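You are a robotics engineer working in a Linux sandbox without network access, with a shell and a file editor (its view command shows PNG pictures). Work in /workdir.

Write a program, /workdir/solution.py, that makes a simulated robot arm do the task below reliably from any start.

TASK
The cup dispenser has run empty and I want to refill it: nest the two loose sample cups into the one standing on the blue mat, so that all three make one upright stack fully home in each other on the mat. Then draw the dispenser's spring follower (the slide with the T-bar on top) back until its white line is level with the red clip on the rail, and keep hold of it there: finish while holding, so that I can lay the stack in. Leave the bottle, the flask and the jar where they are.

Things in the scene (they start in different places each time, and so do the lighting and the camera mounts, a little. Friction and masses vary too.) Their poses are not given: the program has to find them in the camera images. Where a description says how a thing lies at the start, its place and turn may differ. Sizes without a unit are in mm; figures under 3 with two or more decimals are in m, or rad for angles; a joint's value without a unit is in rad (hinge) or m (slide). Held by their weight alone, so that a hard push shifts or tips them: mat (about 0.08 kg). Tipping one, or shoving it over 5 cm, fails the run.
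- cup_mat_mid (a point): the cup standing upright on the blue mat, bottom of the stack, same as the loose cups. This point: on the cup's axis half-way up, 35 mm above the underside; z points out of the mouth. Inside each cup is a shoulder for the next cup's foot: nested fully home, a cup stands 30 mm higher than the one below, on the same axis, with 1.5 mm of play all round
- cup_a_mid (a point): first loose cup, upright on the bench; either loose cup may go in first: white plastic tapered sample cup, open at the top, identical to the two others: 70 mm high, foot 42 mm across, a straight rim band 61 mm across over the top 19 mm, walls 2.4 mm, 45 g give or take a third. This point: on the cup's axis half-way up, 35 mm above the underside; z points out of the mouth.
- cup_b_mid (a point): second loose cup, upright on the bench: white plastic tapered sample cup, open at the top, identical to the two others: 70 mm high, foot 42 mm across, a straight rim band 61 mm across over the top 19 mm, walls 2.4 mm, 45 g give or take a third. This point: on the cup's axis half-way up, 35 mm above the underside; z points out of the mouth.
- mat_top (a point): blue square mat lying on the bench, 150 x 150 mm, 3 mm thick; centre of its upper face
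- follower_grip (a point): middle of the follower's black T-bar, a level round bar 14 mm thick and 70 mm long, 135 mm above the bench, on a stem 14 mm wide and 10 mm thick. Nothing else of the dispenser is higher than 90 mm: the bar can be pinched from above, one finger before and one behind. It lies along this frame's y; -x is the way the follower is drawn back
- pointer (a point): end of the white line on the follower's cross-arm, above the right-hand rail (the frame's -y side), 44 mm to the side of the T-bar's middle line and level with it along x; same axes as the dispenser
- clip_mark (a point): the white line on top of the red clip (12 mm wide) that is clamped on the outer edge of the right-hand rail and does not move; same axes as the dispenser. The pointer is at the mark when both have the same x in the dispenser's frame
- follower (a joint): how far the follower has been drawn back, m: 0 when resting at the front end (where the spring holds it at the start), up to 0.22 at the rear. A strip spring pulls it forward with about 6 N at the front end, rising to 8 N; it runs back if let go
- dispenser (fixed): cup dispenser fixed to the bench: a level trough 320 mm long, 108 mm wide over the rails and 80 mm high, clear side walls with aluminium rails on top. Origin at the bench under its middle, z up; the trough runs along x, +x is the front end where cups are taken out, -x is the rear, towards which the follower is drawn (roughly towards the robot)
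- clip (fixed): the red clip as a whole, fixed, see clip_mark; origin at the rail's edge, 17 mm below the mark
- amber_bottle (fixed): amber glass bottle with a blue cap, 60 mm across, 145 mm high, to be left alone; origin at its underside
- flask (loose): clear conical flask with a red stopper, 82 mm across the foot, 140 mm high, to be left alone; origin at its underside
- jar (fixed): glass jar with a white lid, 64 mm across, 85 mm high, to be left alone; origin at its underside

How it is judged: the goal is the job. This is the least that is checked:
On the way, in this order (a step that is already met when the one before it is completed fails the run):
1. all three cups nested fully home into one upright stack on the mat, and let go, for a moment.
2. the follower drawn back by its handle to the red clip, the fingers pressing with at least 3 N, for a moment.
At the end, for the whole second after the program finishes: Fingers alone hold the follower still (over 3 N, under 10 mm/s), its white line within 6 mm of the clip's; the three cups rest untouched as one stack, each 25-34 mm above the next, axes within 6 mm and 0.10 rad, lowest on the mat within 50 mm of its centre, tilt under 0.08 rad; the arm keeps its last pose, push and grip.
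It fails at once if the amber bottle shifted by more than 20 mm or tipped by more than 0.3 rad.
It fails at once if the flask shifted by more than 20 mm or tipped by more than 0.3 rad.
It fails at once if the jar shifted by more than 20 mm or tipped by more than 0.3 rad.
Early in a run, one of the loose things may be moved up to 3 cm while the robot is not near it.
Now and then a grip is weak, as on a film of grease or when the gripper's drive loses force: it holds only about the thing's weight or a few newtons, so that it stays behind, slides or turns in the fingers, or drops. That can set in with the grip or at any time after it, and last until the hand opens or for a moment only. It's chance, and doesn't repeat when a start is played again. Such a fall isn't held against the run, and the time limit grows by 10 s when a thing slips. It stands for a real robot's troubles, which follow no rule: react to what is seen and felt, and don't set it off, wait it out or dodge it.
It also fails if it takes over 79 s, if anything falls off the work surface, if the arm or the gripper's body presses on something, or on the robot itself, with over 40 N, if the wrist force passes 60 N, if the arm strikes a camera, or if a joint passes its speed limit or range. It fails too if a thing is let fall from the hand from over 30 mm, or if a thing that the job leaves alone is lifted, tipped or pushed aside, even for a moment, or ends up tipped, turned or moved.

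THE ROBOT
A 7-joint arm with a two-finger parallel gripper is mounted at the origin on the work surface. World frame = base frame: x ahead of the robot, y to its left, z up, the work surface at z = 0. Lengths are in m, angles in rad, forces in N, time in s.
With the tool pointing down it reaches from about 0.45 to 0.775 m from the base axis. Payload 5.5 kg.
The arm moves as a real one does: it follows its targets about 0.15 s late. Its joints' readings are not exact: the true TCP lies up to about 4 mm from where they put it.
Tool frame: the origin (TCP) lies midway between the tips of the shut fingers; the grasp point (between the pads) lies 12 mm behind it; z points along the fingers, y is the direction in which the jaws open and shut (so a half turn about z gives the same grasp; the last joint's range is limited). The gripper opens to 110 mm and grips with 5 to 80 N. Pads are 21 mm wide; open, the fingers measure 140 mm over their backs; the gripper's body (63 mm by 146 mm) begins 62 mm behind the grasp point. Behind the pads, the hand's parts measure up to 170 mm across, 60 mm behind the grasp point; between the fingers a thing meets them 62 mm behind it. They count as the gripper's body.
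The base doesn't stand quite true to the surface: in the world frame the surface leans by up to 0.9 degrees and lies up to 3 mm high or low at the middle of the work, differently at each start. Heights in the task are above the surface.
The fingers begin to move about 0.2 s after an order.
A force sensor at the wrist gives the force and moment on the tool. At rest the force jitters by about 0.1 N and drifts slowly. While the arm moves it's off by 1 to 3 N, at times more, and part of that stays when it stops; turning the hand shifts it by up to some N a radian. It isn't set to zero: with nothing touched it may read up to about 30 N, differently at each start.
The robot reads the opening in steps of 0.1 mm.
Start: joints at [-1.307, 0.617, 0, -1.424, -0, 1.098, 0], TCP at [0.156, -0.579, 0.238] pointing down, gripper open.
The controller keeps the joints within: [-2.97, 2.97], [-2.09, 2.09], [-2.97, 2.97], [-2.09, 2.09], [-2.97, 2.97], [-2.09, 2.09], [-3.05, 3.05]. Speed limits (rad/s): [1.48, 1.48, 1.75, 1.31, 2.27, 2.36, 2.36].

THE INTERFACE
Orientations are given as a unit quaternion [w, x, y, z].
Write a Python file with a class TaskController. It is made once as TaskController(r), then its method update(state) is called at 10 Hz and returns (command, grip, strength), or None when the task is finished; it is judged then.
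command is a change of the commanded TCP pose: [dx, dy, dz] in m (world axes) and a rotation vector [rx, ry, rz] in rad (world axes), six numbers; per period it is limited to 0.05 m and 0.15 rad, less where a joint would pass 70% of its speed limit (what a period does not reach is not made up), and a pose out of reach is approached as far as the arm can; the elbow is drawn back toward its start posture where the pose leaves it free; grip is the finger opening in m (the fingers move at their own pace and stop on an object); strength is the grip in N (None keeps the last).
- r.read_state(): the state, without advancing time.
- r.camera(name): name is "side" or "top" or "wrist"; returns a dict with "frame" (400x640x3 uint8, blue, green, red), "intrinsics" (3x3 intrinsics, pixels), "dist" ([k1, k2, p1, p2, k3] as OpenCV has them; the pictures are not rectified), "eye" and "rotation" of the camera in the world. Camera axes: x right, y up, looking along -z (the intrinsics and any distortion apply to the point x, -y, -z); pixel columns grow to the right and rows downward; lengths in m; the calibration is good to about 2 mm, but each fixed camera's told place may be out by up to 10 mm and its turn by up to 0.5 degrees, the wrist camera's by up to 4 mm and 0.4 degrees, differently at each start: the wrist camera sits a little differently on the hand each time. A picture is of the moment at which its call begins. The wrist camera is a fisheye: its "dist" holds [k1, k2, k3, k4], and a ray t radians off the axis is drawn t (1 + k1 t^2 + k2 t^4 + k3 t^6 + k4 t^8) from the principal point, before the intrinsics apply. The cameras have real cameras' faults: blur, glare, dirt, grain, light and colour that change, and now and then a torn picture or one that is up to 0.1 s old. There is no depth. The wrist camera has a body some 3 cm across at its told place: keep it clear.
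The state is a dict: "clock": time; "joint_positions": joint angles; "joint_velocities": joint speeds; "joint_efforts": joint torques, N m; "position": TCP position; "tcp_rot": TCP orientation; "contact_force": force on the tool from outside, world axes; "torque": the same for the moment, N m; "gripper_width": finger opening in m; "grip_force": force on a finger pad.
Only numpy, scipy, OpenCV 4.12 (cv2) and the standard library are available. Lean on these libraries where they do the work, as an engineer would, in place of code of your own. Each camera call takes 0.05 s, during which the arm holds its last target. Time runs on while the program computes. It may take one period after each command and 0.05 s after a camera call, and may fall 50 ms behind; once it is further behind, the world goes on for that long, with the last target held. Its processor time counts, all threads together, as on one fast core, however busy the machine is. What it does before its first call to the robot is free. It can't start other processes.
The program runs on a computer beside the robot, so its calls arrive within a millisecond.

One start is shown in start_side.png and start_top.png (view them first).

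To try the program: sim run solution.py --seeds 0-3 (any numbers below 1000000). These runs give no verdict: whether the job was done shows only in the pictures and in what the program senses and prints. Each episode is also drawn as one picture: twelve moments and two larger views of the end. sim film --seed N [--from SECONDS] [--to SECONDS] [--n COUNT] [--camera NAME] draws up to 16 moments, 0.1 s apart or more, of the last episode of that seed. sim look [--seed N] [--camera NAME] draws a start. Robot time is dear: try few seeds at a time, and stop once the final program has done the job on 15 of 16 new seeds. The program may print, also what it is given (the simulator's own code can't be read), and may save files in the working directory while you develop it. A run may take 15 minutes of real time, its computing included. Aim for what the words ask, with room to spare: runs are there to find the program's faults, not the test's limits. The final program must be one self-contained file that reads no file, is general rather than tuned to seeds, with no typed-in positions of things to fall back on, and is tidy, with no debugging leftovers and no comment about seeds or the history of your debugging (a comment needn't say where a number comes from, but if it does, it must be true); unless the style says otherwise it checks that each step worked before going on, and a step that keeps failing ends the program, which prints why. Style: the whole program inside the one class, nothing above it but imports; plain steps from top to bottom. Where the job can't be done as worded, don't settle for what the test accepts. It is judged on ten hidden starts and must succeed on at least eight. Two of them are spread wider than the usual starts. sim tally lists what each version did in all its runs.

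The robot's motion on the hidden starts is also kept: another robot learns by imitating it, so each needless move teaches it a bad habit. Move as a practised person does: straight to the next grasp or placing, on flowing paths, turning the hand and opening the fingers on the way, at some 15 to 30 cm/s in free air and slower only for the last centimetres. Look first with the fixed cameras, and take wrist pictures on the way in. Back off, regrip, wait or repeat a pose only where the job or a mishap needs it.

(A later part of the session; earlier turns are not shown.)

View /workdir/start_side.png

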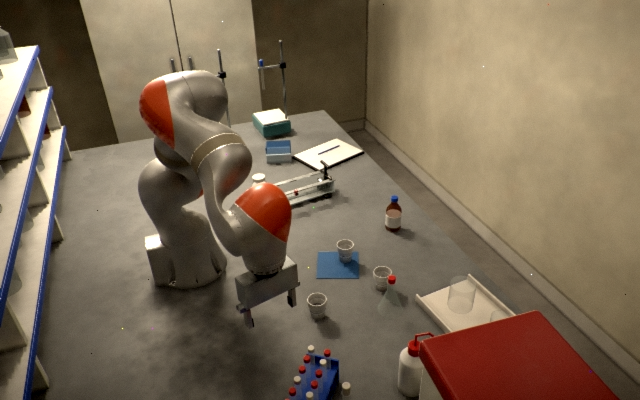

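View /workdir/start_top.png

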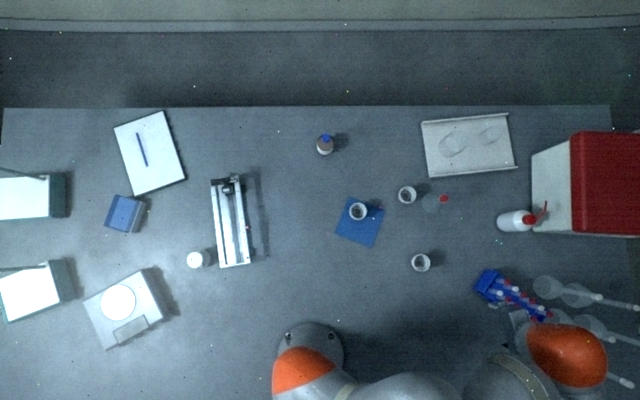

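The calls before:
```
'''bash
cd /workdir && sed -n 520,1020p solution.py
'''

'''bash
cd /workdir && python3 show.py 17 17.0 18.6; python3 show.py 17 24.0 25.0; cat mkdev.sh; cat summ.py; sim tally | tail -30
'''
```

```text
        yield from self.move(lambda: clear, self.NEAR)

    # ------------------------------------------------------------------ motion

    def start_motion(self):
        self.lead = np.array([0, 0, 0, np.pi / 2, 0])  # runs along the path's corners, ahead of the command
        self.halt(self.hand())
        self.sent = np.array([self.lead] * 6)  # the latest commanded poses
        self.sent_rotation = Rotation.from_quat(self.state["tcp_rot"], scalar_first=True)

    @staticmethod
    def rotation(pose):
        pose = np.asarray(pose, float)
        return Rotation.from_euler("ZYX", np.stack([pose[..., 3], pose[..., 4], 0 * pose[..., 4] + np.pi], -1))

    def hand(self, state=None):
        state = state or self.state
        yaw, pitch, _ = Rotation.from_quat(state["tcp_rot"], scalar_first=True).as_euler("ZYX")
        yaw += 2 * np.pi * round((self.lead[3] - yaw) / (2 * np.pi))
        return np.r_[state["position"], yaw, pitch]

    def joints(self, poses):
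        """The elbow's bend and the three wrist angles for each pose, with the elbow upright."""
        tool = self.rotation(poses)
        x, y, z = (poses[:, :3] - tool.apply([0, 0, self.WRIST_TO_TIP]) - [0, 0, self.SHOULDER_HEIGHT]).T
        span = np.sqrt(x * x + y * y + z * z)
        elbow = np.arccos(np.clip((span ** 2 - self.UPPER_ARM ** 2 - self.FOREARM ** 2)
                                  / (2 * self.UPPER_ARM * self.FOREARM), -1, 1))
        slope = np.arctan2(np.hypot(x, y), z) + np.arcsin(np.minimum(self.UPPER_ARM * np.sin(elbow) / span, 1))
        forearm = Rotation.from_euler("ZY", np.c_[np.arctan2(y, x), slope])
        return np.c_[elbow, (forearm.inv() * tool).as_euler("ZYZ")]

    def within_reach(self, start, end):
        """Whether the arm can go from one pose to another, clear of its joints' limits and of a straight wrist."""
        joints = self.joints(np.linspace(start, end, 14))
        return np.all((joints > [0.45, -2.2, 0.3, -2.75]) & (joints < [2.0, 2.2, 1.95, 2.75]))

    def command(self):
        """One period's command: the smoothed lead, plus any motion that the joints' limits dropped."""
        hand = self.hand()
        slack = np.array([0.0005, 0.0005, 0.0007, 0.005, 0.005])
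        dropped = 0.5 * (hand - np.clip(hand, self.sent.min(0) - slack, self.sent.max(0) + slack))
        before = self.rotation(self.sent[-1] + dropped) * self.rotation(self.sent[-1]).inv() * self.sent_rotation
        self.recent = self.recent[1:] + [self.lead.copy()]
        pose = np.mean(self.recent, axis=0)
        shift = (pose - self.sent[-1] - dropped)[:3]
        self.sent, self.sent_rotation = np.vstack([self.sent[1:] + dropped, pose]), self.rotation(pose)
        return np.r_[shift, (self.sent_rotation * before.inv()).as_rotvec()]

    def advance(self, goal, speed):
        """Move the lead for one period; True once it is at the goal."""
        gap = goal - self.lead
        seconds = max(np.linalg.norm(gap[:3]) / speed, np.linalg.norm(gap[3:]) / self.TURN_RATE)
        share = self.PERIOD / max(seconds, self.PERIOD)
        turned = abs(np.diff(self.joints(np.array([self.lead, self.lead + share * gap])), axis=0)[0])
        share /= np.clip((turned / self.JOINT_RATES).max() / self.PERIOD, 1, 4)
        self.lead = self.lead + share * gap
        return share == 1

    def halt(self, pose):
        """Go to a pose close by without smoothing, and stay."""
        self.lead = pose.copy()
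        self.recent = [pose.copy()] * 4  # the lead's last places: their mean is the command

    def move(self, goal, speed, watch=lambda: False):
        """Head for goal() without waiting for the arm, so that moves blend. True if watch() broke it off."""
        arrived = False
        while not arrived:
            if watch():
                return True
            arrived = self.advance(goal(), speed)
            yield self.command()
        return False

    def settle(self, within=0.001):
        for _ in range(12):
            yield self.command()
            if max(np.linalg.norm(pose[:3] - self.lead[:3]) for pose in (self.hand(), self.sent[-3])) < within:
                return

    def travel(self, goal, above, watch, target, load=None):
        """Go to a height above goal() by the lowest path that clears the rest. True if watch() broke it off."""
        start, end = self.lead.copy(), goal()
        lifts = [(up, over) for up in np.arange(0 if load is None else 0.045, 0.2, 0.015)
                 for over in np.arange(above, 0.25, 0.015)]
        for up, over in sorted(lifts, key=lambda lift: lift[0] + 1.2 * lift[1]):
            path = np.linspace(start + self.raised(up), end + self.raised(over), 14)
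            if self.clearance(path, target, load=load).min() > 0.022:
                break
        if up and (yield from self.move(lambda: start + self.raised(up), self.NEAR, watch)):
            return True
        return (yield from self.move(lambda: goal() + self.raised(over), self.FAST, watch))

    def line_up(self, goal, above, watch, target):
        """Sink to a height above goal(); True once the target is surely seen and the hand is over it."""
        for _ in range(25):
            if watch():
                return False
            aim = goal() + self.raised(above)
            if not target.sightings:
                aim[2] = max(aim[2], self.lead[2])
            arrived = self.advance(aim, self.NEAR)
            yield self.command()
            off = self.sent[-1] - aim
            if arrived and target.sure and np.linalg.norm(off[:2]) < 0.002 and abs(off[3]) < 0.1:
                return True
        return False

    def reach_in(self, goal, above, watch, target):
        """Lower the open fingers around a thing, lining up again if it moves. False if they meet something."""
        free = self.state["contact_force"][2]
        for _ in range(25):
            watch()
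            if self.state["contact_force"][2] - free > 8:
                self.halt(self.hand())
                return False
            if not target.sure or np.linalg.norm((goal() - self.lead)[[0, 1, 3]] * [1, 1, 0.05]) > 0.005:
                if not (yield from self.line_up(goal, above, watch, target)):
                    return False
            arrived = self.advance(goal(), self.NEAR)
            if arrived and self.hand()[2] - self.lead[2] < 0.012:
                return True
            yield self.command()
        return False

    def set_down(self, goal):
        """Lower the held cup, slowly near the goal, until it bears on something."""
        forces = [self.state["contact_force"][2]]
        for _ in range(30):
            forces.append(self.state["contact_force"][2])
            height = self.hand()[2] - goal[2]
            if self.cup_is_lost() or forces[-1] - np.median(forces) > (3.5 if height < 0.009 else 6):
                self.halt(self.hand())
                return
            if height < -0.005:
                return
            if self.lead[2] > goal[2] + 0.0051:
                self.advance(goal + self.raised(0.005), self.SLOW)
            else:
                self.advance(goal + self.raised(-0.006), self.CREEP)
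            yield self.command()

    def jaws_around(self, point, bite, yaw):
        """The upright pose with the fingertips a bite below a point, and the point midway between them."""
        sideways = self.held[1] * np.array([np.sin(yaw), -np.cos(yaw), 0])
        return np.r_[point - sideways - [0, 0, bite], yaw, 0]

    def close_fingers(self, width):
        """Close the fingers; True if they stop on something of the given width."""
        self.opening = 0.0
        for period in range(15):
            before = self.state["gripper_width"]
            yield self.command()
            if period > 1 and abs(before - self.state["gripper_width"]) < 0.003 and self.state["grip_force"] > 0.2:
                break
        return abs(self.state["gripper_width"] - width) < 0.004

    def open_fingers(self, opening):
        wide_enough = min(opening - 0.002, self.state["gripper_width"] + 0.008)
        self.opening = opening
        for period in range(10):
            yield self.command()
            if period > 1 and self.state["gripper_width"] > wide_enough:
                return

    def regrip(self, width):
        yield from self.open_fingers(min(max(width, self.state["gripper_width"]) + 0.02, 0.11))
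        return (yield from self.close_fingers(width))

    def cup_is_lost(self):
        return self.state["gripper_width"] < self.CUP_WIDTH - 0.006

    def grip_is_weak(self):
        return self.state["grip_force"] < 0.6 * self.strength

    @staticmethod
    def raised(height):
        return np.array([0, 0, height, 0, 0])

    def forward(self):
        """The dispenser's x axis."""
        return np.array([np.cos(self.heading), np.sin(self.heading), 0])

    def distance_to(self, target):
        return np.linalg.norm(self.hand()[:2] - target.at[:2])

    # ------------------------------------------------------------------ keeping clear

    def obstacles(self, *ignored):
        """Upright cylinders (x, y, radius, top) around the things on the bench."""
        cylinders = list(self.fixed)
        for cup in [self.stack] + self.loose:
            if not any(cup is other for other in ignored):
                cylinders.append((*cup.at[:2], self.CUP_WIDTH / 2, cup.at[2]) if cup.fallen is None
                                 else (*cup.at[:2], 0.045, self.CUP_HEIGHT))
        return np.array(cylinders)

    @staticmethod
    def apart(place, cylinders, margin=0.01):
        return np.all(np.linalg.norm(cylinders[:, :2] - place[:2], axis=1) > cylinders[:, 2] + margin)

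    def cup_outline(self, rim, axis):
        """Points around a cup's rim, the lower edge of its band and its foot; axis points out of the mouth."""
        onto_axis = Rotation.align_vectors([axis], [[0, 0, 1]])[0]
        angles = np.arange(16) * np.pi / 8
        rings = [np.c_[radius * np.cos(angles), radius * np.sin(angles), 0 * angles - depth]
                 for radius, depth in ((0.032, 0), (0.032, 0.019), (0.0225, self.CUP_HEIGHT))]
        return rim + onto_axis.apply(np.vstack(rings))

    def clearance(self, poses, *ignored, load=None):
        """For each pose, the least gap between the hand, with any load, and the obstacles."""
        points = self.HAND_POINTS if load is None else np.vstack([self.HAND_POINTS, load])
        points = poses[:, None, :3] + np.einsum("pij,nj->pni", self.rotation(poses).as_matrix(), points)
        x, y, z = points.reshape(-1, 3).T
        gaps = np.full(len(x), np.inf)
        for middle_x, middle_y, radius, top in self.obstacles(*ignored):
            gaps = np.minimum(gaps, np.maximum(np.sqrt((x - middle_x) ** 2 + (y - middle_y) ** 2) - radius, z - top))
        return gaps.reshape(len(poses), -1).min(1)

    def best_turn(self, point, *ignored):
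        """The yaw that leaves the hand room at a point with the least turning, and that room."""
        yaws = self.lead[3] + np.radians(np.arange(-150, 151, 5))
        yaws = yaws[abs(np.arctan2(point[1], point[0]) + np.pi - yaws) < 2.7]  # the last joint's range
        room = np.minimum(self.clearance(np.c_[np.tile(point, (len(yaws), 1)), yaws, 0 * yaws], *ignored), 0.03)
        turning = abs(yaws - self.lead[3]) + 0.5 * abs(yaws - self.heading - np.pi / 2)
        best = np.argmax(room - 0.005 * turning)
        return yaws[best], room[best]

    # ------------------------------------------------------------------ pictures

    def picture(self, name):
        hand = self.hand(self.robot.read_state())
        shot = self.robot.camera(name)
        colour = shot["frame"].astype(np.float32)
        grey = cv2.GaussianBlur(cv2.cvtColor(colour, cv2.COLOR_BGR2GRAY), (0, 0), 0.7)
        if name == "wrist":
            grey[self.BODY_ROW:] = np.nan
        axes = Rotation.from_quat(shot["rotation"], scalar_first=True).as_matrix() * [1, -1, -1]
        return SimpleNamespace(
            colour=colour, grey=grey, eye=np.array(shot["eye"]), axes=axes, matrix=np.array(shot["intrinsics"]),
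            dist=np.array(shot["dist"]), fisheye=name == "wrist", hand=hand)

    @staticmethod
    def pixels(picture, points):
        """Where world points appear in a picture."""
        local = cv2.transform((points - picture.eye).reshape(-1, 1, 3), picture.axes.T)
        local[..., 2] = np.maximum(local[..., 2], 0.001)
        if picture.fisheye:
            flat = cv2.fisheye.distortPoints(local[..., :2] / local[..., 2:], picture.matrix, picture.dist)
        else:
            flat = cv2.projectPoints(local, np.zeros(3), np.zeros(3), picture.matrix, picture.dist)[0]
        return flat.reshape(*points.shape[:-1], 2).astype(np.float32)

    def plan_view(self, picture, image, centre, cells, step, yaw=0.0):
        """The image redrawn on a level grid of +-cells about a point, and the grid's world points."""
        a, b = np.meshgrid(*(step * np.arange(-n, n + 1) for n in cells), indexing="ij")
        cos, sin = np.cos(yaw), np.sin(yaw)
        grid = np.dstack([centre[0] + cos * a - sin * b, centre[1] + sin * a + cos * b, np.full(a.shape, centre[2])])
        if picture.fisheye:
            where = self.pixels(picture, grid)
        else:
            where = cv2.remap(self.pixels(picture, grid[::4, ::4]),
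                              np.dstack(np.indices(a.shape, np.float32)[::-1]) / 4, None, cv2.INTER_LINEAR,
                              borderMode=cv2.BORDER_REPLICATE)
        return cv2.remap(image, where, None, cv2.INTER_LINEAR, borderMode=cv2.BORDER_REPLICATE), grid

    @staticmethod
    def peaks(score, grid, least, apart):
        """World (x, y) and score of each local maximum above a least score, best first."""
        size = 2 * round(apart / np.linalg.norm(grid[0, 1] - grid[0, 0])) + 1
        rows, columns = np.nonzero((score == ndimage.maximum_filter(score, size)) & (score > least))
        return sorted(zip(grid[rows, columns, :2], score[rows, columns]), key=lambda peak: -peak[1])

    @staticmethod
    def correlate(image, template):
        margin = len(template) // 2
        padded = cv2.copyMakeBorder(image, margin, margin, margin, margin, cv2.BORDER_REPLICATE)
        return cv2.matchTemplate(padded, template.astype(np.float32), cv2.TM_CCOEFF_NORMED)

    # ------------------------------------------------------------------ the top camera

    def bench_view(self, picture, image, height, step):
        """A plan view of the bench within the arm's reach, at a given height."""
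        return self.plan_view(picture, image, (0.55, 0, height), (round(0.38 / step), round(0.65 / step)), step)

    def cups_from_above(self, picture):
        """Places that show a bright ring with a darker inside, with their scores, best first."""
        view, grid = self.bench_view(picture, picture.colour[..., 1:].mean(2), self.CUP_HEIGHT, 0.0025)
        radius = 0.0025 * np.hypot(*np.mgrid[-15:16, -15:16])
        score = self.correlate(view, np.interp(radius, [0.017, 0.023, 0.027, 0.030, 0.034], [-0.6, 0.2, 1, 0.6, 0]))
        score[abs(np.hypot(grid[..., 0], grid[..., 1]) - 0.6) > 0.26] = 0
        return self.peaks(score, grid, 0.45, 0.04)

    def blue_around(self, picture, place):
        """How blue the bench is just outside a cup, compared with further away."""
        view, _ = self.plan_view(picture, picture.colour, (*place, 0.03), (40, 40), 0.004)
        radius = 0.004 * np.hypot(*np.mgrid[-40:41, -40:41])
        blue = (view[..., 0] - view[..., 2]) / (view[..., 0] + view[..., 2] + 20)
        return np.median(blue[(radius > 0.036) & (radius < 0.055)]) - np.median(blue[radius > 0.14])

    def find_dispenser(self, picture):
        """Note the pair of bright rails with the dark T-bar at its front; False if there is none."""
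        view, grid = self.bench_view(picture, picture.grey, self.RAIL_HEIGHT, 0.005)
        in_reach = (abs(np.hypot(grid[..., 0], grid[..., 1]) - 0.55) < 0.2).astype(np.uint8)
        detail = view - cv2.GaussianBlur(view, (0, 0), 3.2)
        detail /= np.sqrt(cv2.GaussianBlur(detail ** 2, (0, 0), 5) + 9)
        a, b = 0.005 * np.mgrid[-38:39, -38:39]
        best = (-1, None, None)
        for heading in np.radians(np.arange(-42, 43, 3)):
            x, y = a * np.cos(heading) + b * np.sin(heading), abs(b * np.cos(heading) - a * np.sin(heading))
            template = np.interp(y, [0.028, 0.034, 0.040, 0.051, 0.056, 0.062, 0.072], [0, -0.4, 1, 1, -0.7, -0.7, 0])
            template *= (x > -0.16) & (x < 0.145)
            template -= 1.0 * ((abs(x + 0.169) < 0.006) & (y < 0.054)) + 1.5 * ((abs(x - 0.155) < 0.01) & (y < 0.035))
            _, score, _, (column, row) = cv2.minMaxLoc(self.correlate(detail, template), in_reach)
            if score > best[0]:
                best = (score, grid[row, column, :2], heading)
        score, middle, self.heading = best
        forward = self.forward()[:2]
        self.bar = self.target([*(middle + self.BAR_AT_REST * forward), self.BAR_HEIGHT])
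        self.fixed = np.array([(*(middle + along * forward), 0.062, self.MARK_HEIGHT)
                               for along in np.linspace(-0.13, 0.13, 6)]
                              + [(*self.bar.at[:2], 0.04, self.BAR_HEIGHT + self.BAR_WIDTH / 2)])
        return score > 0.25

    def find_flask_and_bottle(self, picture, cups):
        """Note the flask by its red stopper and the bottle by its blue cap."""
        bench = np.median(self.bench_view(picture, picture.colour, 0, 0.02)[0], axis=(0, 1))
        blue, green, red = cv2.split(picture.colour * (bench.mean() / bench).astype(np.float32))
        taken = np.array([*self.fixed, *((*place, self.CUP_WIDTH / 2, self.CUP_HEIGHT) for place in cups)])
        self.note_round_top(picture, np.maximum(red - np.maximum(green, blue), 0), 0.013, taken,
                            [(0.045, 0.04), (0.033, 0.08), (0.021, 0.14)])
        self.note_round_top(picture, np.maximum(blue - np.maximum(green, red), 0), 0.014, taken,
                            [(0.031, 0.12), (0.017, 0.145)])

    def find_jar(self, picture):
        """Note the jar by its white lid."""
        self.note_round_top(picture, picture.grey, 0.031, self.obstacles(), [(0.034, 0.085)])

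    def note_round_top(self, picture, image, radius, taken, shape):
        """Put (radius, top) cylinders under the round patch that stands out best on all sides, where none are yet."""
        step = 0.004
        view, grid = self.bench_view(picture, cv2.GaussianBlur(image, (0, 0), 0.8), shape[-1][1], step)
        contrasts = []
        for angle in np.arange(12) * np.pi / 6:
            spoke = np.array([np.cos(angle), np.sin(angle)]) / step
            inside, outside = (np.roll(view, np.round(r * spoke).astype(int), (0, 1))
                               for r in (radius - 0.008, radius + 0.008))
            contrasts.append(np.minimum(inside, view) - outside)
        score = np.mean(contrasts, 0) - np.std(contrasts, 0)
        score[(grid[..., 0] < 0.3) | (np.hypot(grid[..., 0], grid[..., 1]) > 0.87)] = 0
        for place, _ in self.peaks(score, grid, 8, 0.04):
            if self.apart(place, taken, 0.015):
                self.fixed = np.vstack([self.fixed, [(*place, *ring) for ring in shape]])
                return

    # ------------------------------------------------------------------ the wrist camera

    @staticmethod
    def target(point):
        """Something to aim at: for a standing cup, the centre of its rim."""
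        return SimpleNamespace(at=np.array(point, float), surveyed=np.array(point, float),
                               sightings=[], sure=False, fallen=None)

    @staticmethod
    def note(target, seen):
        """Take in a sighting; it counts once another agrees, as a picture may be torn or stale."""
        if seen is None:
            return False
        target.sightings = target.sightings[-3:] + [seen]
        alike = [other for other in target.sightings if np.linalg.norm((other - seen)[:2]) < 0.003]
        if len(alike) > 1 or len(target.sightings) == 1:
            target.at, target.sure = np.median(alike, axis=0), len(alike) > 1
        elif np.linalg.norm((seen - target.at)[:2]) > 0.006:
            target.sure = False
        return len(alike) > 1

    def match(self, picture, image, layers, guess, reach, yaw=0.0, step=1):
        """Slide (height, pattern) layers over a grid of step mm: the best place near a guess, and its score up to 1."""
        cells = np.round(1000 * np.array(reach) / step).astype(int)
        rows, columns = 2 * cells + 1
        total, in_view = np.zeros((2, rows, columns), np.float32)
        for height, pattern in layers:
            pattern = np.round(np.divide(pattern, step)).astype(int)
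            margin = abs(pattern.reshape(-1, 2)).max(0)
            view, grid = self.plan_view(picture, image, np.add(guess, [0, 0, height]), cells + margin, step / 1000, yaw)
            for i, j, k, m in pattern + np.tile(margin, 2):
                vote = np.tanh((view[i:i + rows, j:j + columns] - view[k:k + rows, m:m + columns]) / 8)
                visible = np.isfinite(vote)
                np.add(total, vote, out=total, where=visible)
                in_view += visible
        best = np.unravel_index(total.argmax(), total.shape)
        score = total[best] / max(in_view[best], 0.4 * sum(len(pattern) for _, pattern in layers))
        return np.r_[grid[tuple(best + margin)][:2], guess[2]], score

    def find_rim(self, picture, guess, reach, height_slack):
        """The centre of an upright cup's rim near a guess; its size in the picture gives its height."""
        centre, score = self.match(picture, picture.grey, [(0, self.RIM_PATTERN)], guess, (reach, reach))
        if score < 0.4:
            return None
        angles = np.arange(72) * np.pi / 36
        spokes = np.c_[np.cos(angles), np.sin(angles), 0 * angles]
        half_wall = 0.0013
        for window in (0.0024, 0.0012):
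            rays, sides, in_view = [], [], 0
            for side in (-1, 1):  # the wall's inner and outer edge
                radii = self.RIM_RADIUS + side * half_wall + np.arange(-window, window + 1e-6, 0.0002)
                points = centre + spokes[:, None] * radii[:, None]
                profile = cv2.remap(picture.grey, self.pixels(picture, points), None, cv2.INTER_LINEAR)
                slope = np.nan_to_num(-side * ndimage.gaussian_filter1d(profile, 1.2, axis=1, order=1, mode="nearest"))
                edge, visible = slope.argmax(1), np.isfinite(profile).all(1)
                good = (slope.max(1) > 0.3) & (edge > 1) & (edge < len(radii) - 2) & visible
                in_view += visible.sum()
                rays += list(points[good, edge[good]] - picture.eye)
                sides += [side] * good.sum()
            if len(rays) < 30:
                return None
            rays, sides = np.array(rays), np.array(sides)

            def misfit(fit):
                hits = picture.eye + rays * (fit[2] - picture.eye[2]) / rays[:, 2:]
                off = np.linalg.norm(hits - fit[:3], axis=1) - self.RIM_RADIUS - sides * fit[3]
                return 1000 * np.r_[off, fit[3] - 0.0013]

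            result = least_squares(misfit, np.r_[centre, half_wall], loss="cauchy", f_scale=0.3, x_scale=0.001,
                                   max_nfev=15)
            centre, half_wall = result.x[:3], result.x[3]
        on_ring = (abs(result.fun) < 0.55).sum()
        convincing = on_ring > 32 and score + on_ring / in_view > 1.02
        return centre if convincing and abs(centre[2] - guess[2]) < height_slack else None

    def measure_held(self, picture):
        """Update where the gripped cup's rim sits in the tool frame; it may have slid along the fingers."""
        tool = self.rotation(picture.hand)
        for slid in (0, 0.009, -0.009, 0.017):
            rim = self.find_rim(picture, picture.hand[:3] + tool.apply(self.held + [0, 0, slid]), 0.007, 0.008)
            if rim is not None:
                # Its bearing is surer than its distance, and it stays in the middle of the pads.
                eye, rim = tool.inv().apply(np.array([picture.eye, rim]) - picture.hand[:3])
                self.held = eye + (rim - eye) * eye[0] / (eye[0] - rim[0])
                return

    def without(self, picture, outlines):
        """A copy of a picture with the things inside some sets of world points blanked out."""
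        hidden = np.zeros(picture.grey.shape, np.uint8)
        for points in outlines:
            cv2.fillConvexPoly(hidden, cv2.convexHull(self.pixels(picture, points).astype(np.int32)), 1)
        return SimpleNamespace(**{**vars(picture), "grey": np.where(hidden, np.float32("nan"), picture.grey)})

    def without_held_cup(self, picture):
        outline = self.rotation(picture.hand).apply(self.cup_outline(self.held, [0, 0, -1]))
        return self.without(picture, [picture.hand[:3] + outline])

    def find_fallen(self, picture, guess, reach, headings, step):
        """The middle of a cup on its side, by its light outline, and the heading of its mouth."""
        fits = [self.match(picture, picture.grey, [(0, self.FALLEN_PATTERN)], guess, (reach, reach), heading, step)
                for heading in headings]
        scores = np.array([score for _, score in fits])
        best = np.flatnonzero(scores > scores.max() - 0.02)
        best = best[len(best) // 2]
        return (fits[best][0], (headings[best] + np.pi) % (2 * np.pi) - np.pi) if scores[best] > 0.78 else None

    def find_bar(self, picture):
        """The middle of the T-bar, from the dark bar and the white line below it."""
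        layers = [(0, self.BAR_PATTERN), (self.MARK_HEIGHT - self.BAR_HEIGHT, self.POINTER_PATTERN)]
        place, score = self.match(picture, picture.grey, layers, self.bar.at, (0.04, 0.035), self.heading)
        return place if score > 0.6 else None

    def find_pointer(self, picture, guess):
        """The middle of the T-bar, from the white line alone."""
        layers = [(self.MARK_HEIGHT - self.BAR_HEIGHT, self.POINTER_PATTERN)]
        place, score = self.match(picture, picture.grey, layers, guess, (0.012, 0.01), self.heading)
        return place if score > 0.5 else None

    def find_clip(self, picture):
        """Where the middle of the T-bar will be when the white lines are level."""
        red = cv2.GaussianBlur(picture.colour[..., 2] - picture.colour[..., 1], (0, 0), 0.7) / 4
        layers = [(self.MARK_HEIGHT - self.BAR_HEIGHT, self.CLIP_PATTERN)]
        guess = self.bar.at - 0.12 * self.forward()
        place, score = self.match(picture, red, layers, guess, (0.11, 0.012), self.heading)
        return place if score > 0.35 else None

    def rail_heading(self, picture):
        """The heading along which the edges of the right-hand rail line up best."""
        centre = self.bar.at + Rotation.from_euler("z", self.heading).apply([-0.1, -0.047, 0])
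        view, _ = self.plan_view(picture, picture.grey, (*centre[:2], self.RAIL_HEIGHT), (110, 36), 0.0007, self.heading)
        edges = np.nan_to_num(np.tanh(cv2.Sobel(view, -1, 1, 0) / 25))
        slopes = np.arange(-0.09, 0.091, 0.003)
        sharpness = [(cv2.warpAffine(edges, np.float32([[1, -s, 110 * s], [0, 1, 0]]), edges.shape[::-1])
                      .mean(0) ** 2).sum() for s in slopes]
        return self.heading + slopes[np.argmax(sharpness)]
```

```text
17.01 [ 387.3 -319.6   95. ] [ -0.5   0.6 -28.1] yaw 219 w 88.1 g 0.0 [-1.3 -2.8  0.8] pick/reach_in 0
17.11 [ 387.3 -319.5   82.5] [ -0.5   0.6 -25.8] yaw 219 w 88.1 g 0.0 [-0.2 -1.2  0. ] pick/reach_in 1
17.21 [ 387.4 -319.4   70.8] [ -0.5   0.5 -20.1] yaw 219 w 88.1 g 0.0 [-1.4  0.  -1.1] pick/reach_in 0
17.31 [ 387.4 -319.3   60.5] [ -0.5   0.4 -11.5] yaw 219 w 88.1 g 0.0 [-0.9 -1.8 -0.3] pick/close_fingers 44
17.46 [ 387.3 -319.2   51.5] [-0.4  0.3 -2.4] yaw 219 w 88.1 g 0.0 [-0.9 -2.  -0.6] pick/close_fingers 0
17.56 [ 387.3 -319.2   49.1] [-0.4  0.3 -0. ] yaw 219 w 88.1 g 0.0 [-0.7 -1.2 -0.4] pick/close_fingers 0
17.66 [ 387.3 -319.2   48.3] [-0.4  0.3  0.8] yaw 219 w 62.0 g 3.1 [-0.9 -1.1  0.8] pick/close_fingers 0
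17.76 [ 387.3 -319.3   48.1] [-0.5  0.4  5.2] yaw 219 w 61.7 g 10.0 [-2.3 -0.1  9.7] nest/travel/move 2
17.86 [ 387.3 -319.3   48.5] [-0.4  0.4 13.3] yaw 219 w 61.7 g 10.0 [-0.7 -1.2 -0.8] nest/travel/move 1
17.96 [ 387.2 -319.2   51.6] [-0.4  0.3 21.5] yaw 219 w 61.7 g 10.0 [-1.  -0.5 -2. ] nest/travel/move 0
18.06 [ 387.3 -319.3   58.3] [ 4.1  4.8 27.5] yaw 219 w 61.7 g 10.0 [ 0.6 -1.9 -1.6] nest/travel/move 0
18.16 [ 387.8 -318.8   68.1] [12.5 13.3 27.6] yaw 219 w 61.7 g 10.0 [-0.1 -4.2 -1.5] nest/travel/move 0
18.26 [ 391.1 -315.7   79.5] [22.7 23.6 23.3] yaw 219 w 61.7 g 10.0 [-0.8 -3.5 -0.9] nest/travel/move 0
18.36 [ 398.4 -308.6   89.9] [33.3 34.4 18.8] yaw 219 w 61.7 g 10.0 [-1.6 -2.1 -0.9] nest/travel/move 0
18.46 [ 410.1 -297.1   98.1] [39.6 40.8 16.4] yaw 219 w 61.7 g 10.0 [-0.9 -3.5 -0.6] nest/travel/move 0
18.56 [ 425.8 -281.7  104.8] [41.8 43.2 15.5] yaw 219 w 61.7 g 10.0 [-0.5 -2.1 -0.7] nest/travel/move 0
24.06 [ 577.6 -262.8   61.9] [ -0.3   0.4 -11.4] yaw 219 w 88.1 g 0.0 [ 0.4 -1.9 -1.2] pick/close_fingers 2
24.16 [ 577.5 -262.8   54.7] [-0.3  0.3 -4.3] yaw 219 w 88.1 g 0.0 [-0.  -1.9 -2.1] pick/close_fingers 0
24.26 [ 577.5 -262.8   51.1] [-0.3  0.3 -0.7] yaw 219 w 88.1 g 0.0 [-0.6 -2.2 -0.6] pick/close_fingers 1
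24.36 [ 577.5 -262.8   49.9] [-0.3  0.3  0.6] yaw 219 w 62.0 g 2.3 [-3.6  0.5  1.1] pick/close_fingers 0
24.46 [ 577.6 -262.8   49.8] [-0.4  0.4  4.9] yaw 219 w 61.7 g 10.0 [-2.6 -1.1  8.2] nest/travel/move 3
24.56 [ 577.6 -262.8   50. ] [-0.3  0.4 13.1] yaw 219 w 61.7 g 10.0 [-0.9 -1.6 -0.8] nest/travel/move 0
24.66 [ 577.5 -262.7   52.9] [-0.2  0.3 21.5] yaw 219 w 61.7 g 10.0 [-0.8 -1.4 -1. ] nest/travel/move 0
24.76 [ 577.5 -262.8   59.7] [ 1.2  5.6 29.5] yaw 219 w 61.7 g 10.0 [-0.3 -1.6 -0.4] nest/travel/move 0
24.86 [ 577.7 -262.3   69.6] [ 4.  15.7 33.5] yaw 219 w 61.7 g 10.0 [-0.7 -3.1  0.4] nest/travel/move 0
24.96 [ 578.8 -258.5   82.6] [ 7.3 27.8 33.8] yaw 219 w 61.7 g 10.0 [-1.2 -3.5  0.2] nest/travel/move 0
#!/bin/bash
# solution + a recorder
cat solution.py > dev.py
cat >> dev.py <<'F'

import pickle, time, sys
_Base = TaskController
class _Tap:
    def __init__(s, r): s.r = r; s.pics = []
    def read_state(s): return s.r.read_state()
    def camera(s, n):
        st = s.r.read_state(); c = s.r.camera(n); s.pics.append((n, st, c)); return c
class TaskController(_Base):
    def __init__(s, r):
        super().__init__(_Tap(r)); s.log = []; s.finds = []
    def update(s, st):
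        t = time.process_time()
        try: out = super().update(st)
        except Exception:
            import traceback; traceback.print_exc(file=sys.stdout); out = None
        g = s.steps; names = []
        while g is not None and hasattr(g, 'gi_code'): names.append(g.gi_code.co_name); g = g.gi_yieldfrom
        s.log.append((st, s.sent[-1].copy(), s.opening, '/'.join(names[1:]), time.process_time() - t))
        if out is None:
            name = '/workdir/d/r_%d.pkl' % time.time_ns()
            s.robot.camera('top'); s.robot.camera('side'); s.robot.camera('wrist')
            for _n, _s, c in s.robot.pics: c['frame'] = cv2.imencode('.jpg', c['frame'], [1, 97])[1]
            pickle.dump(dict(log=s.log, pics=s.robot.pics, finds=s.finds), open(name, 'wb')); print(name)
        return out
def _wrap(n):
    f = getattr(_Base, n)
    def g(s, *a, **k):
        s.quality = None; o = f(s, *a, **k); s.finds.append((s.state['clock'], len(s.robot.pics) - 1, n, a[1] if len(a) > 1 else None, o, s.quality)); return o
    setattr(TaskController, n, g)
for _n in dir(_Base):
    if _n.startswith('find_') and _n not in ('find_stray','find_dispenser','find_jar','find_flask_and_bottle') or _n == 'rail_heading': _wrap(_n)
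F
from lib import *
import sys
ims=[]
for k in map(int,sys.argv[1:]):
    d=load(k);L=d['log'];F=np.array([s['contact_force'] for s,*_ in L]);T=np.array([s['clock'] for s,*_ in L]);nm=[l[3] for l in L]
    from scipy.ndimage import median_filter
    dev=np.linalg.norm(F-median_filter(F,(9,1),mode='nearest'),axis=1)
    odd=[(round(T[i],1),nm[i],round(dev[i])) for i in range(len(L)) if dev[i]>5.5 and 'open_f' not in nm[i] and 'pull' not in nm[i]]
    weak=[(round(s['clock'],1),round(s['grip_force'],1),round(s['gripper_width']*1000)) for s,_,op,n,_ in L if op==0 and 'close' not in n and abs(s['grip_force']-10)>.5 and abs(s['grip_force']-15)>.5]
    pull=[i for i,n in enumerate(nm) if 'pull' in n]
    P=np.array([s['position'] for s,*_ in L]);v=np.linalg.norm(np.diff(P,axis=0),axis=1)/np.diff(T)
    slow=sum(np.diff(T)[i] for i in range(len(v)) if v[i]<.03 and 'line_up' in nm[i])
    print(k,'T %.1f'%T[-1],'path %.2f'%(v*np.diff(T)).sum(),'hover %.1f'%slow,'yaw',np.round(np.degrees([min(l[1][3] for l in L),max(l[1][3] for l in L)])),'pullF',pull and np.round(np.linalg.norm(F[pull]-F[pull[0]-6],axis=1).max()),odd,weak[:8])
    p=d['pics'];s=p[-2][2];top=[f[4] for f in d['finds'] if f[2]=='find_rim' and f[4] is not None][-1]
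    u=proj(s,np.r_[top[:2],.07]).astype(int)
    a=cv2.resize(cv2.getRectSubPix(s['frame'],(50,66),tuple(map(float,u))),(150,200),interpolation=cv2.INTER_CUBIC)
    w=p[-1][2]['frame'][70:270,200:400];t0=ortho(p[0][2],.1,.25,.85,-.65,.1,.003)[:200,:250];t1=ortho(p[-3][2],.1,.25,.85,-.65,.1,.003)[:200,:250]
    im=np.hstack([a,w,t0,t1]);cv2.putText(im,str(k),(5,20),0,.6,(0,255,255));ims.append(im)
if len(ims)%2: ims.append(0*im)
cv2.imwrite('m.png',np.vstack([np.hstack(ims[i:i+2]) for i in range(0,len(ims),2)]))
versions 1-4: 48 runs
version 5, dev.py: 4 runs, on seeds 1-4; peak wrist force 38 N, highest fall 0 mm, largest shift of a thing to be left alone 0 mm
version 6, dev.py: 6 runs, on seeds 5-10; peak wrist force 27 N, highest fall 0 mm, largest shift of a thing to be left alone 0 mm
version 7, drop.py: 6 runs, on seeds 12-17; peak wrist force 4 N, highest fall 44 mm, largest shift of a thing to be left alone 0 mm
version 8, dev.py: 3 runs, on seeds 5,8-9; peak wrist force 21 N, highest fall 0 mm, largest shift of a thing to be left alone 0 mm
version 9, drop.py: 8 runs, on seeds 12-19; peak wrist force 23 N, highest fall 61 mm, largest shift of a thing to be left alone 0 mm
version 10, drop.py: 4 runs, on seeds 13,16-17,19; peak wrist force 29 N, highest fall 53 mm, largest shift of a thing to be left alone 0 mm
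version 11, dev.py: 8 runs, on seeds 0,11,16,21-22,24,30,34; peak wrist force 34 N, highest fall 0 mm, largest shift of a thing to be left alone 0 mm
version 12, f_hover.py: 2 runs, on seeds 40-41; peak wrist force 19 N, highest fall 49 mm, largest shift of a thing to be left alone 0 mm
version 13, f_lift.py: 1 runs, on seeds 42; peak wrist force 19 N, highest fall 16 mm, largest shift of a thing to be left alone 0 mm
version 14, f_bar.py: 1 runs, on seeds 43; peak wrist force 19 N, highest fall 0 mm, largest shift of a thing to be left alone 0 mm
version 15, f_carry.py: 3 runs, on seeds 44-46; peak wrist force 22 N, highest fall 69 mm, largest shift of a thing to be left alone 0 mm
version 16, f_base.py: 2 runs, on seeds 12,17; peak wrist force 27 N, highest fall 52 mm, largest shift of a thing to be left alone 0 mm
The program as it stands hasn't run.
```

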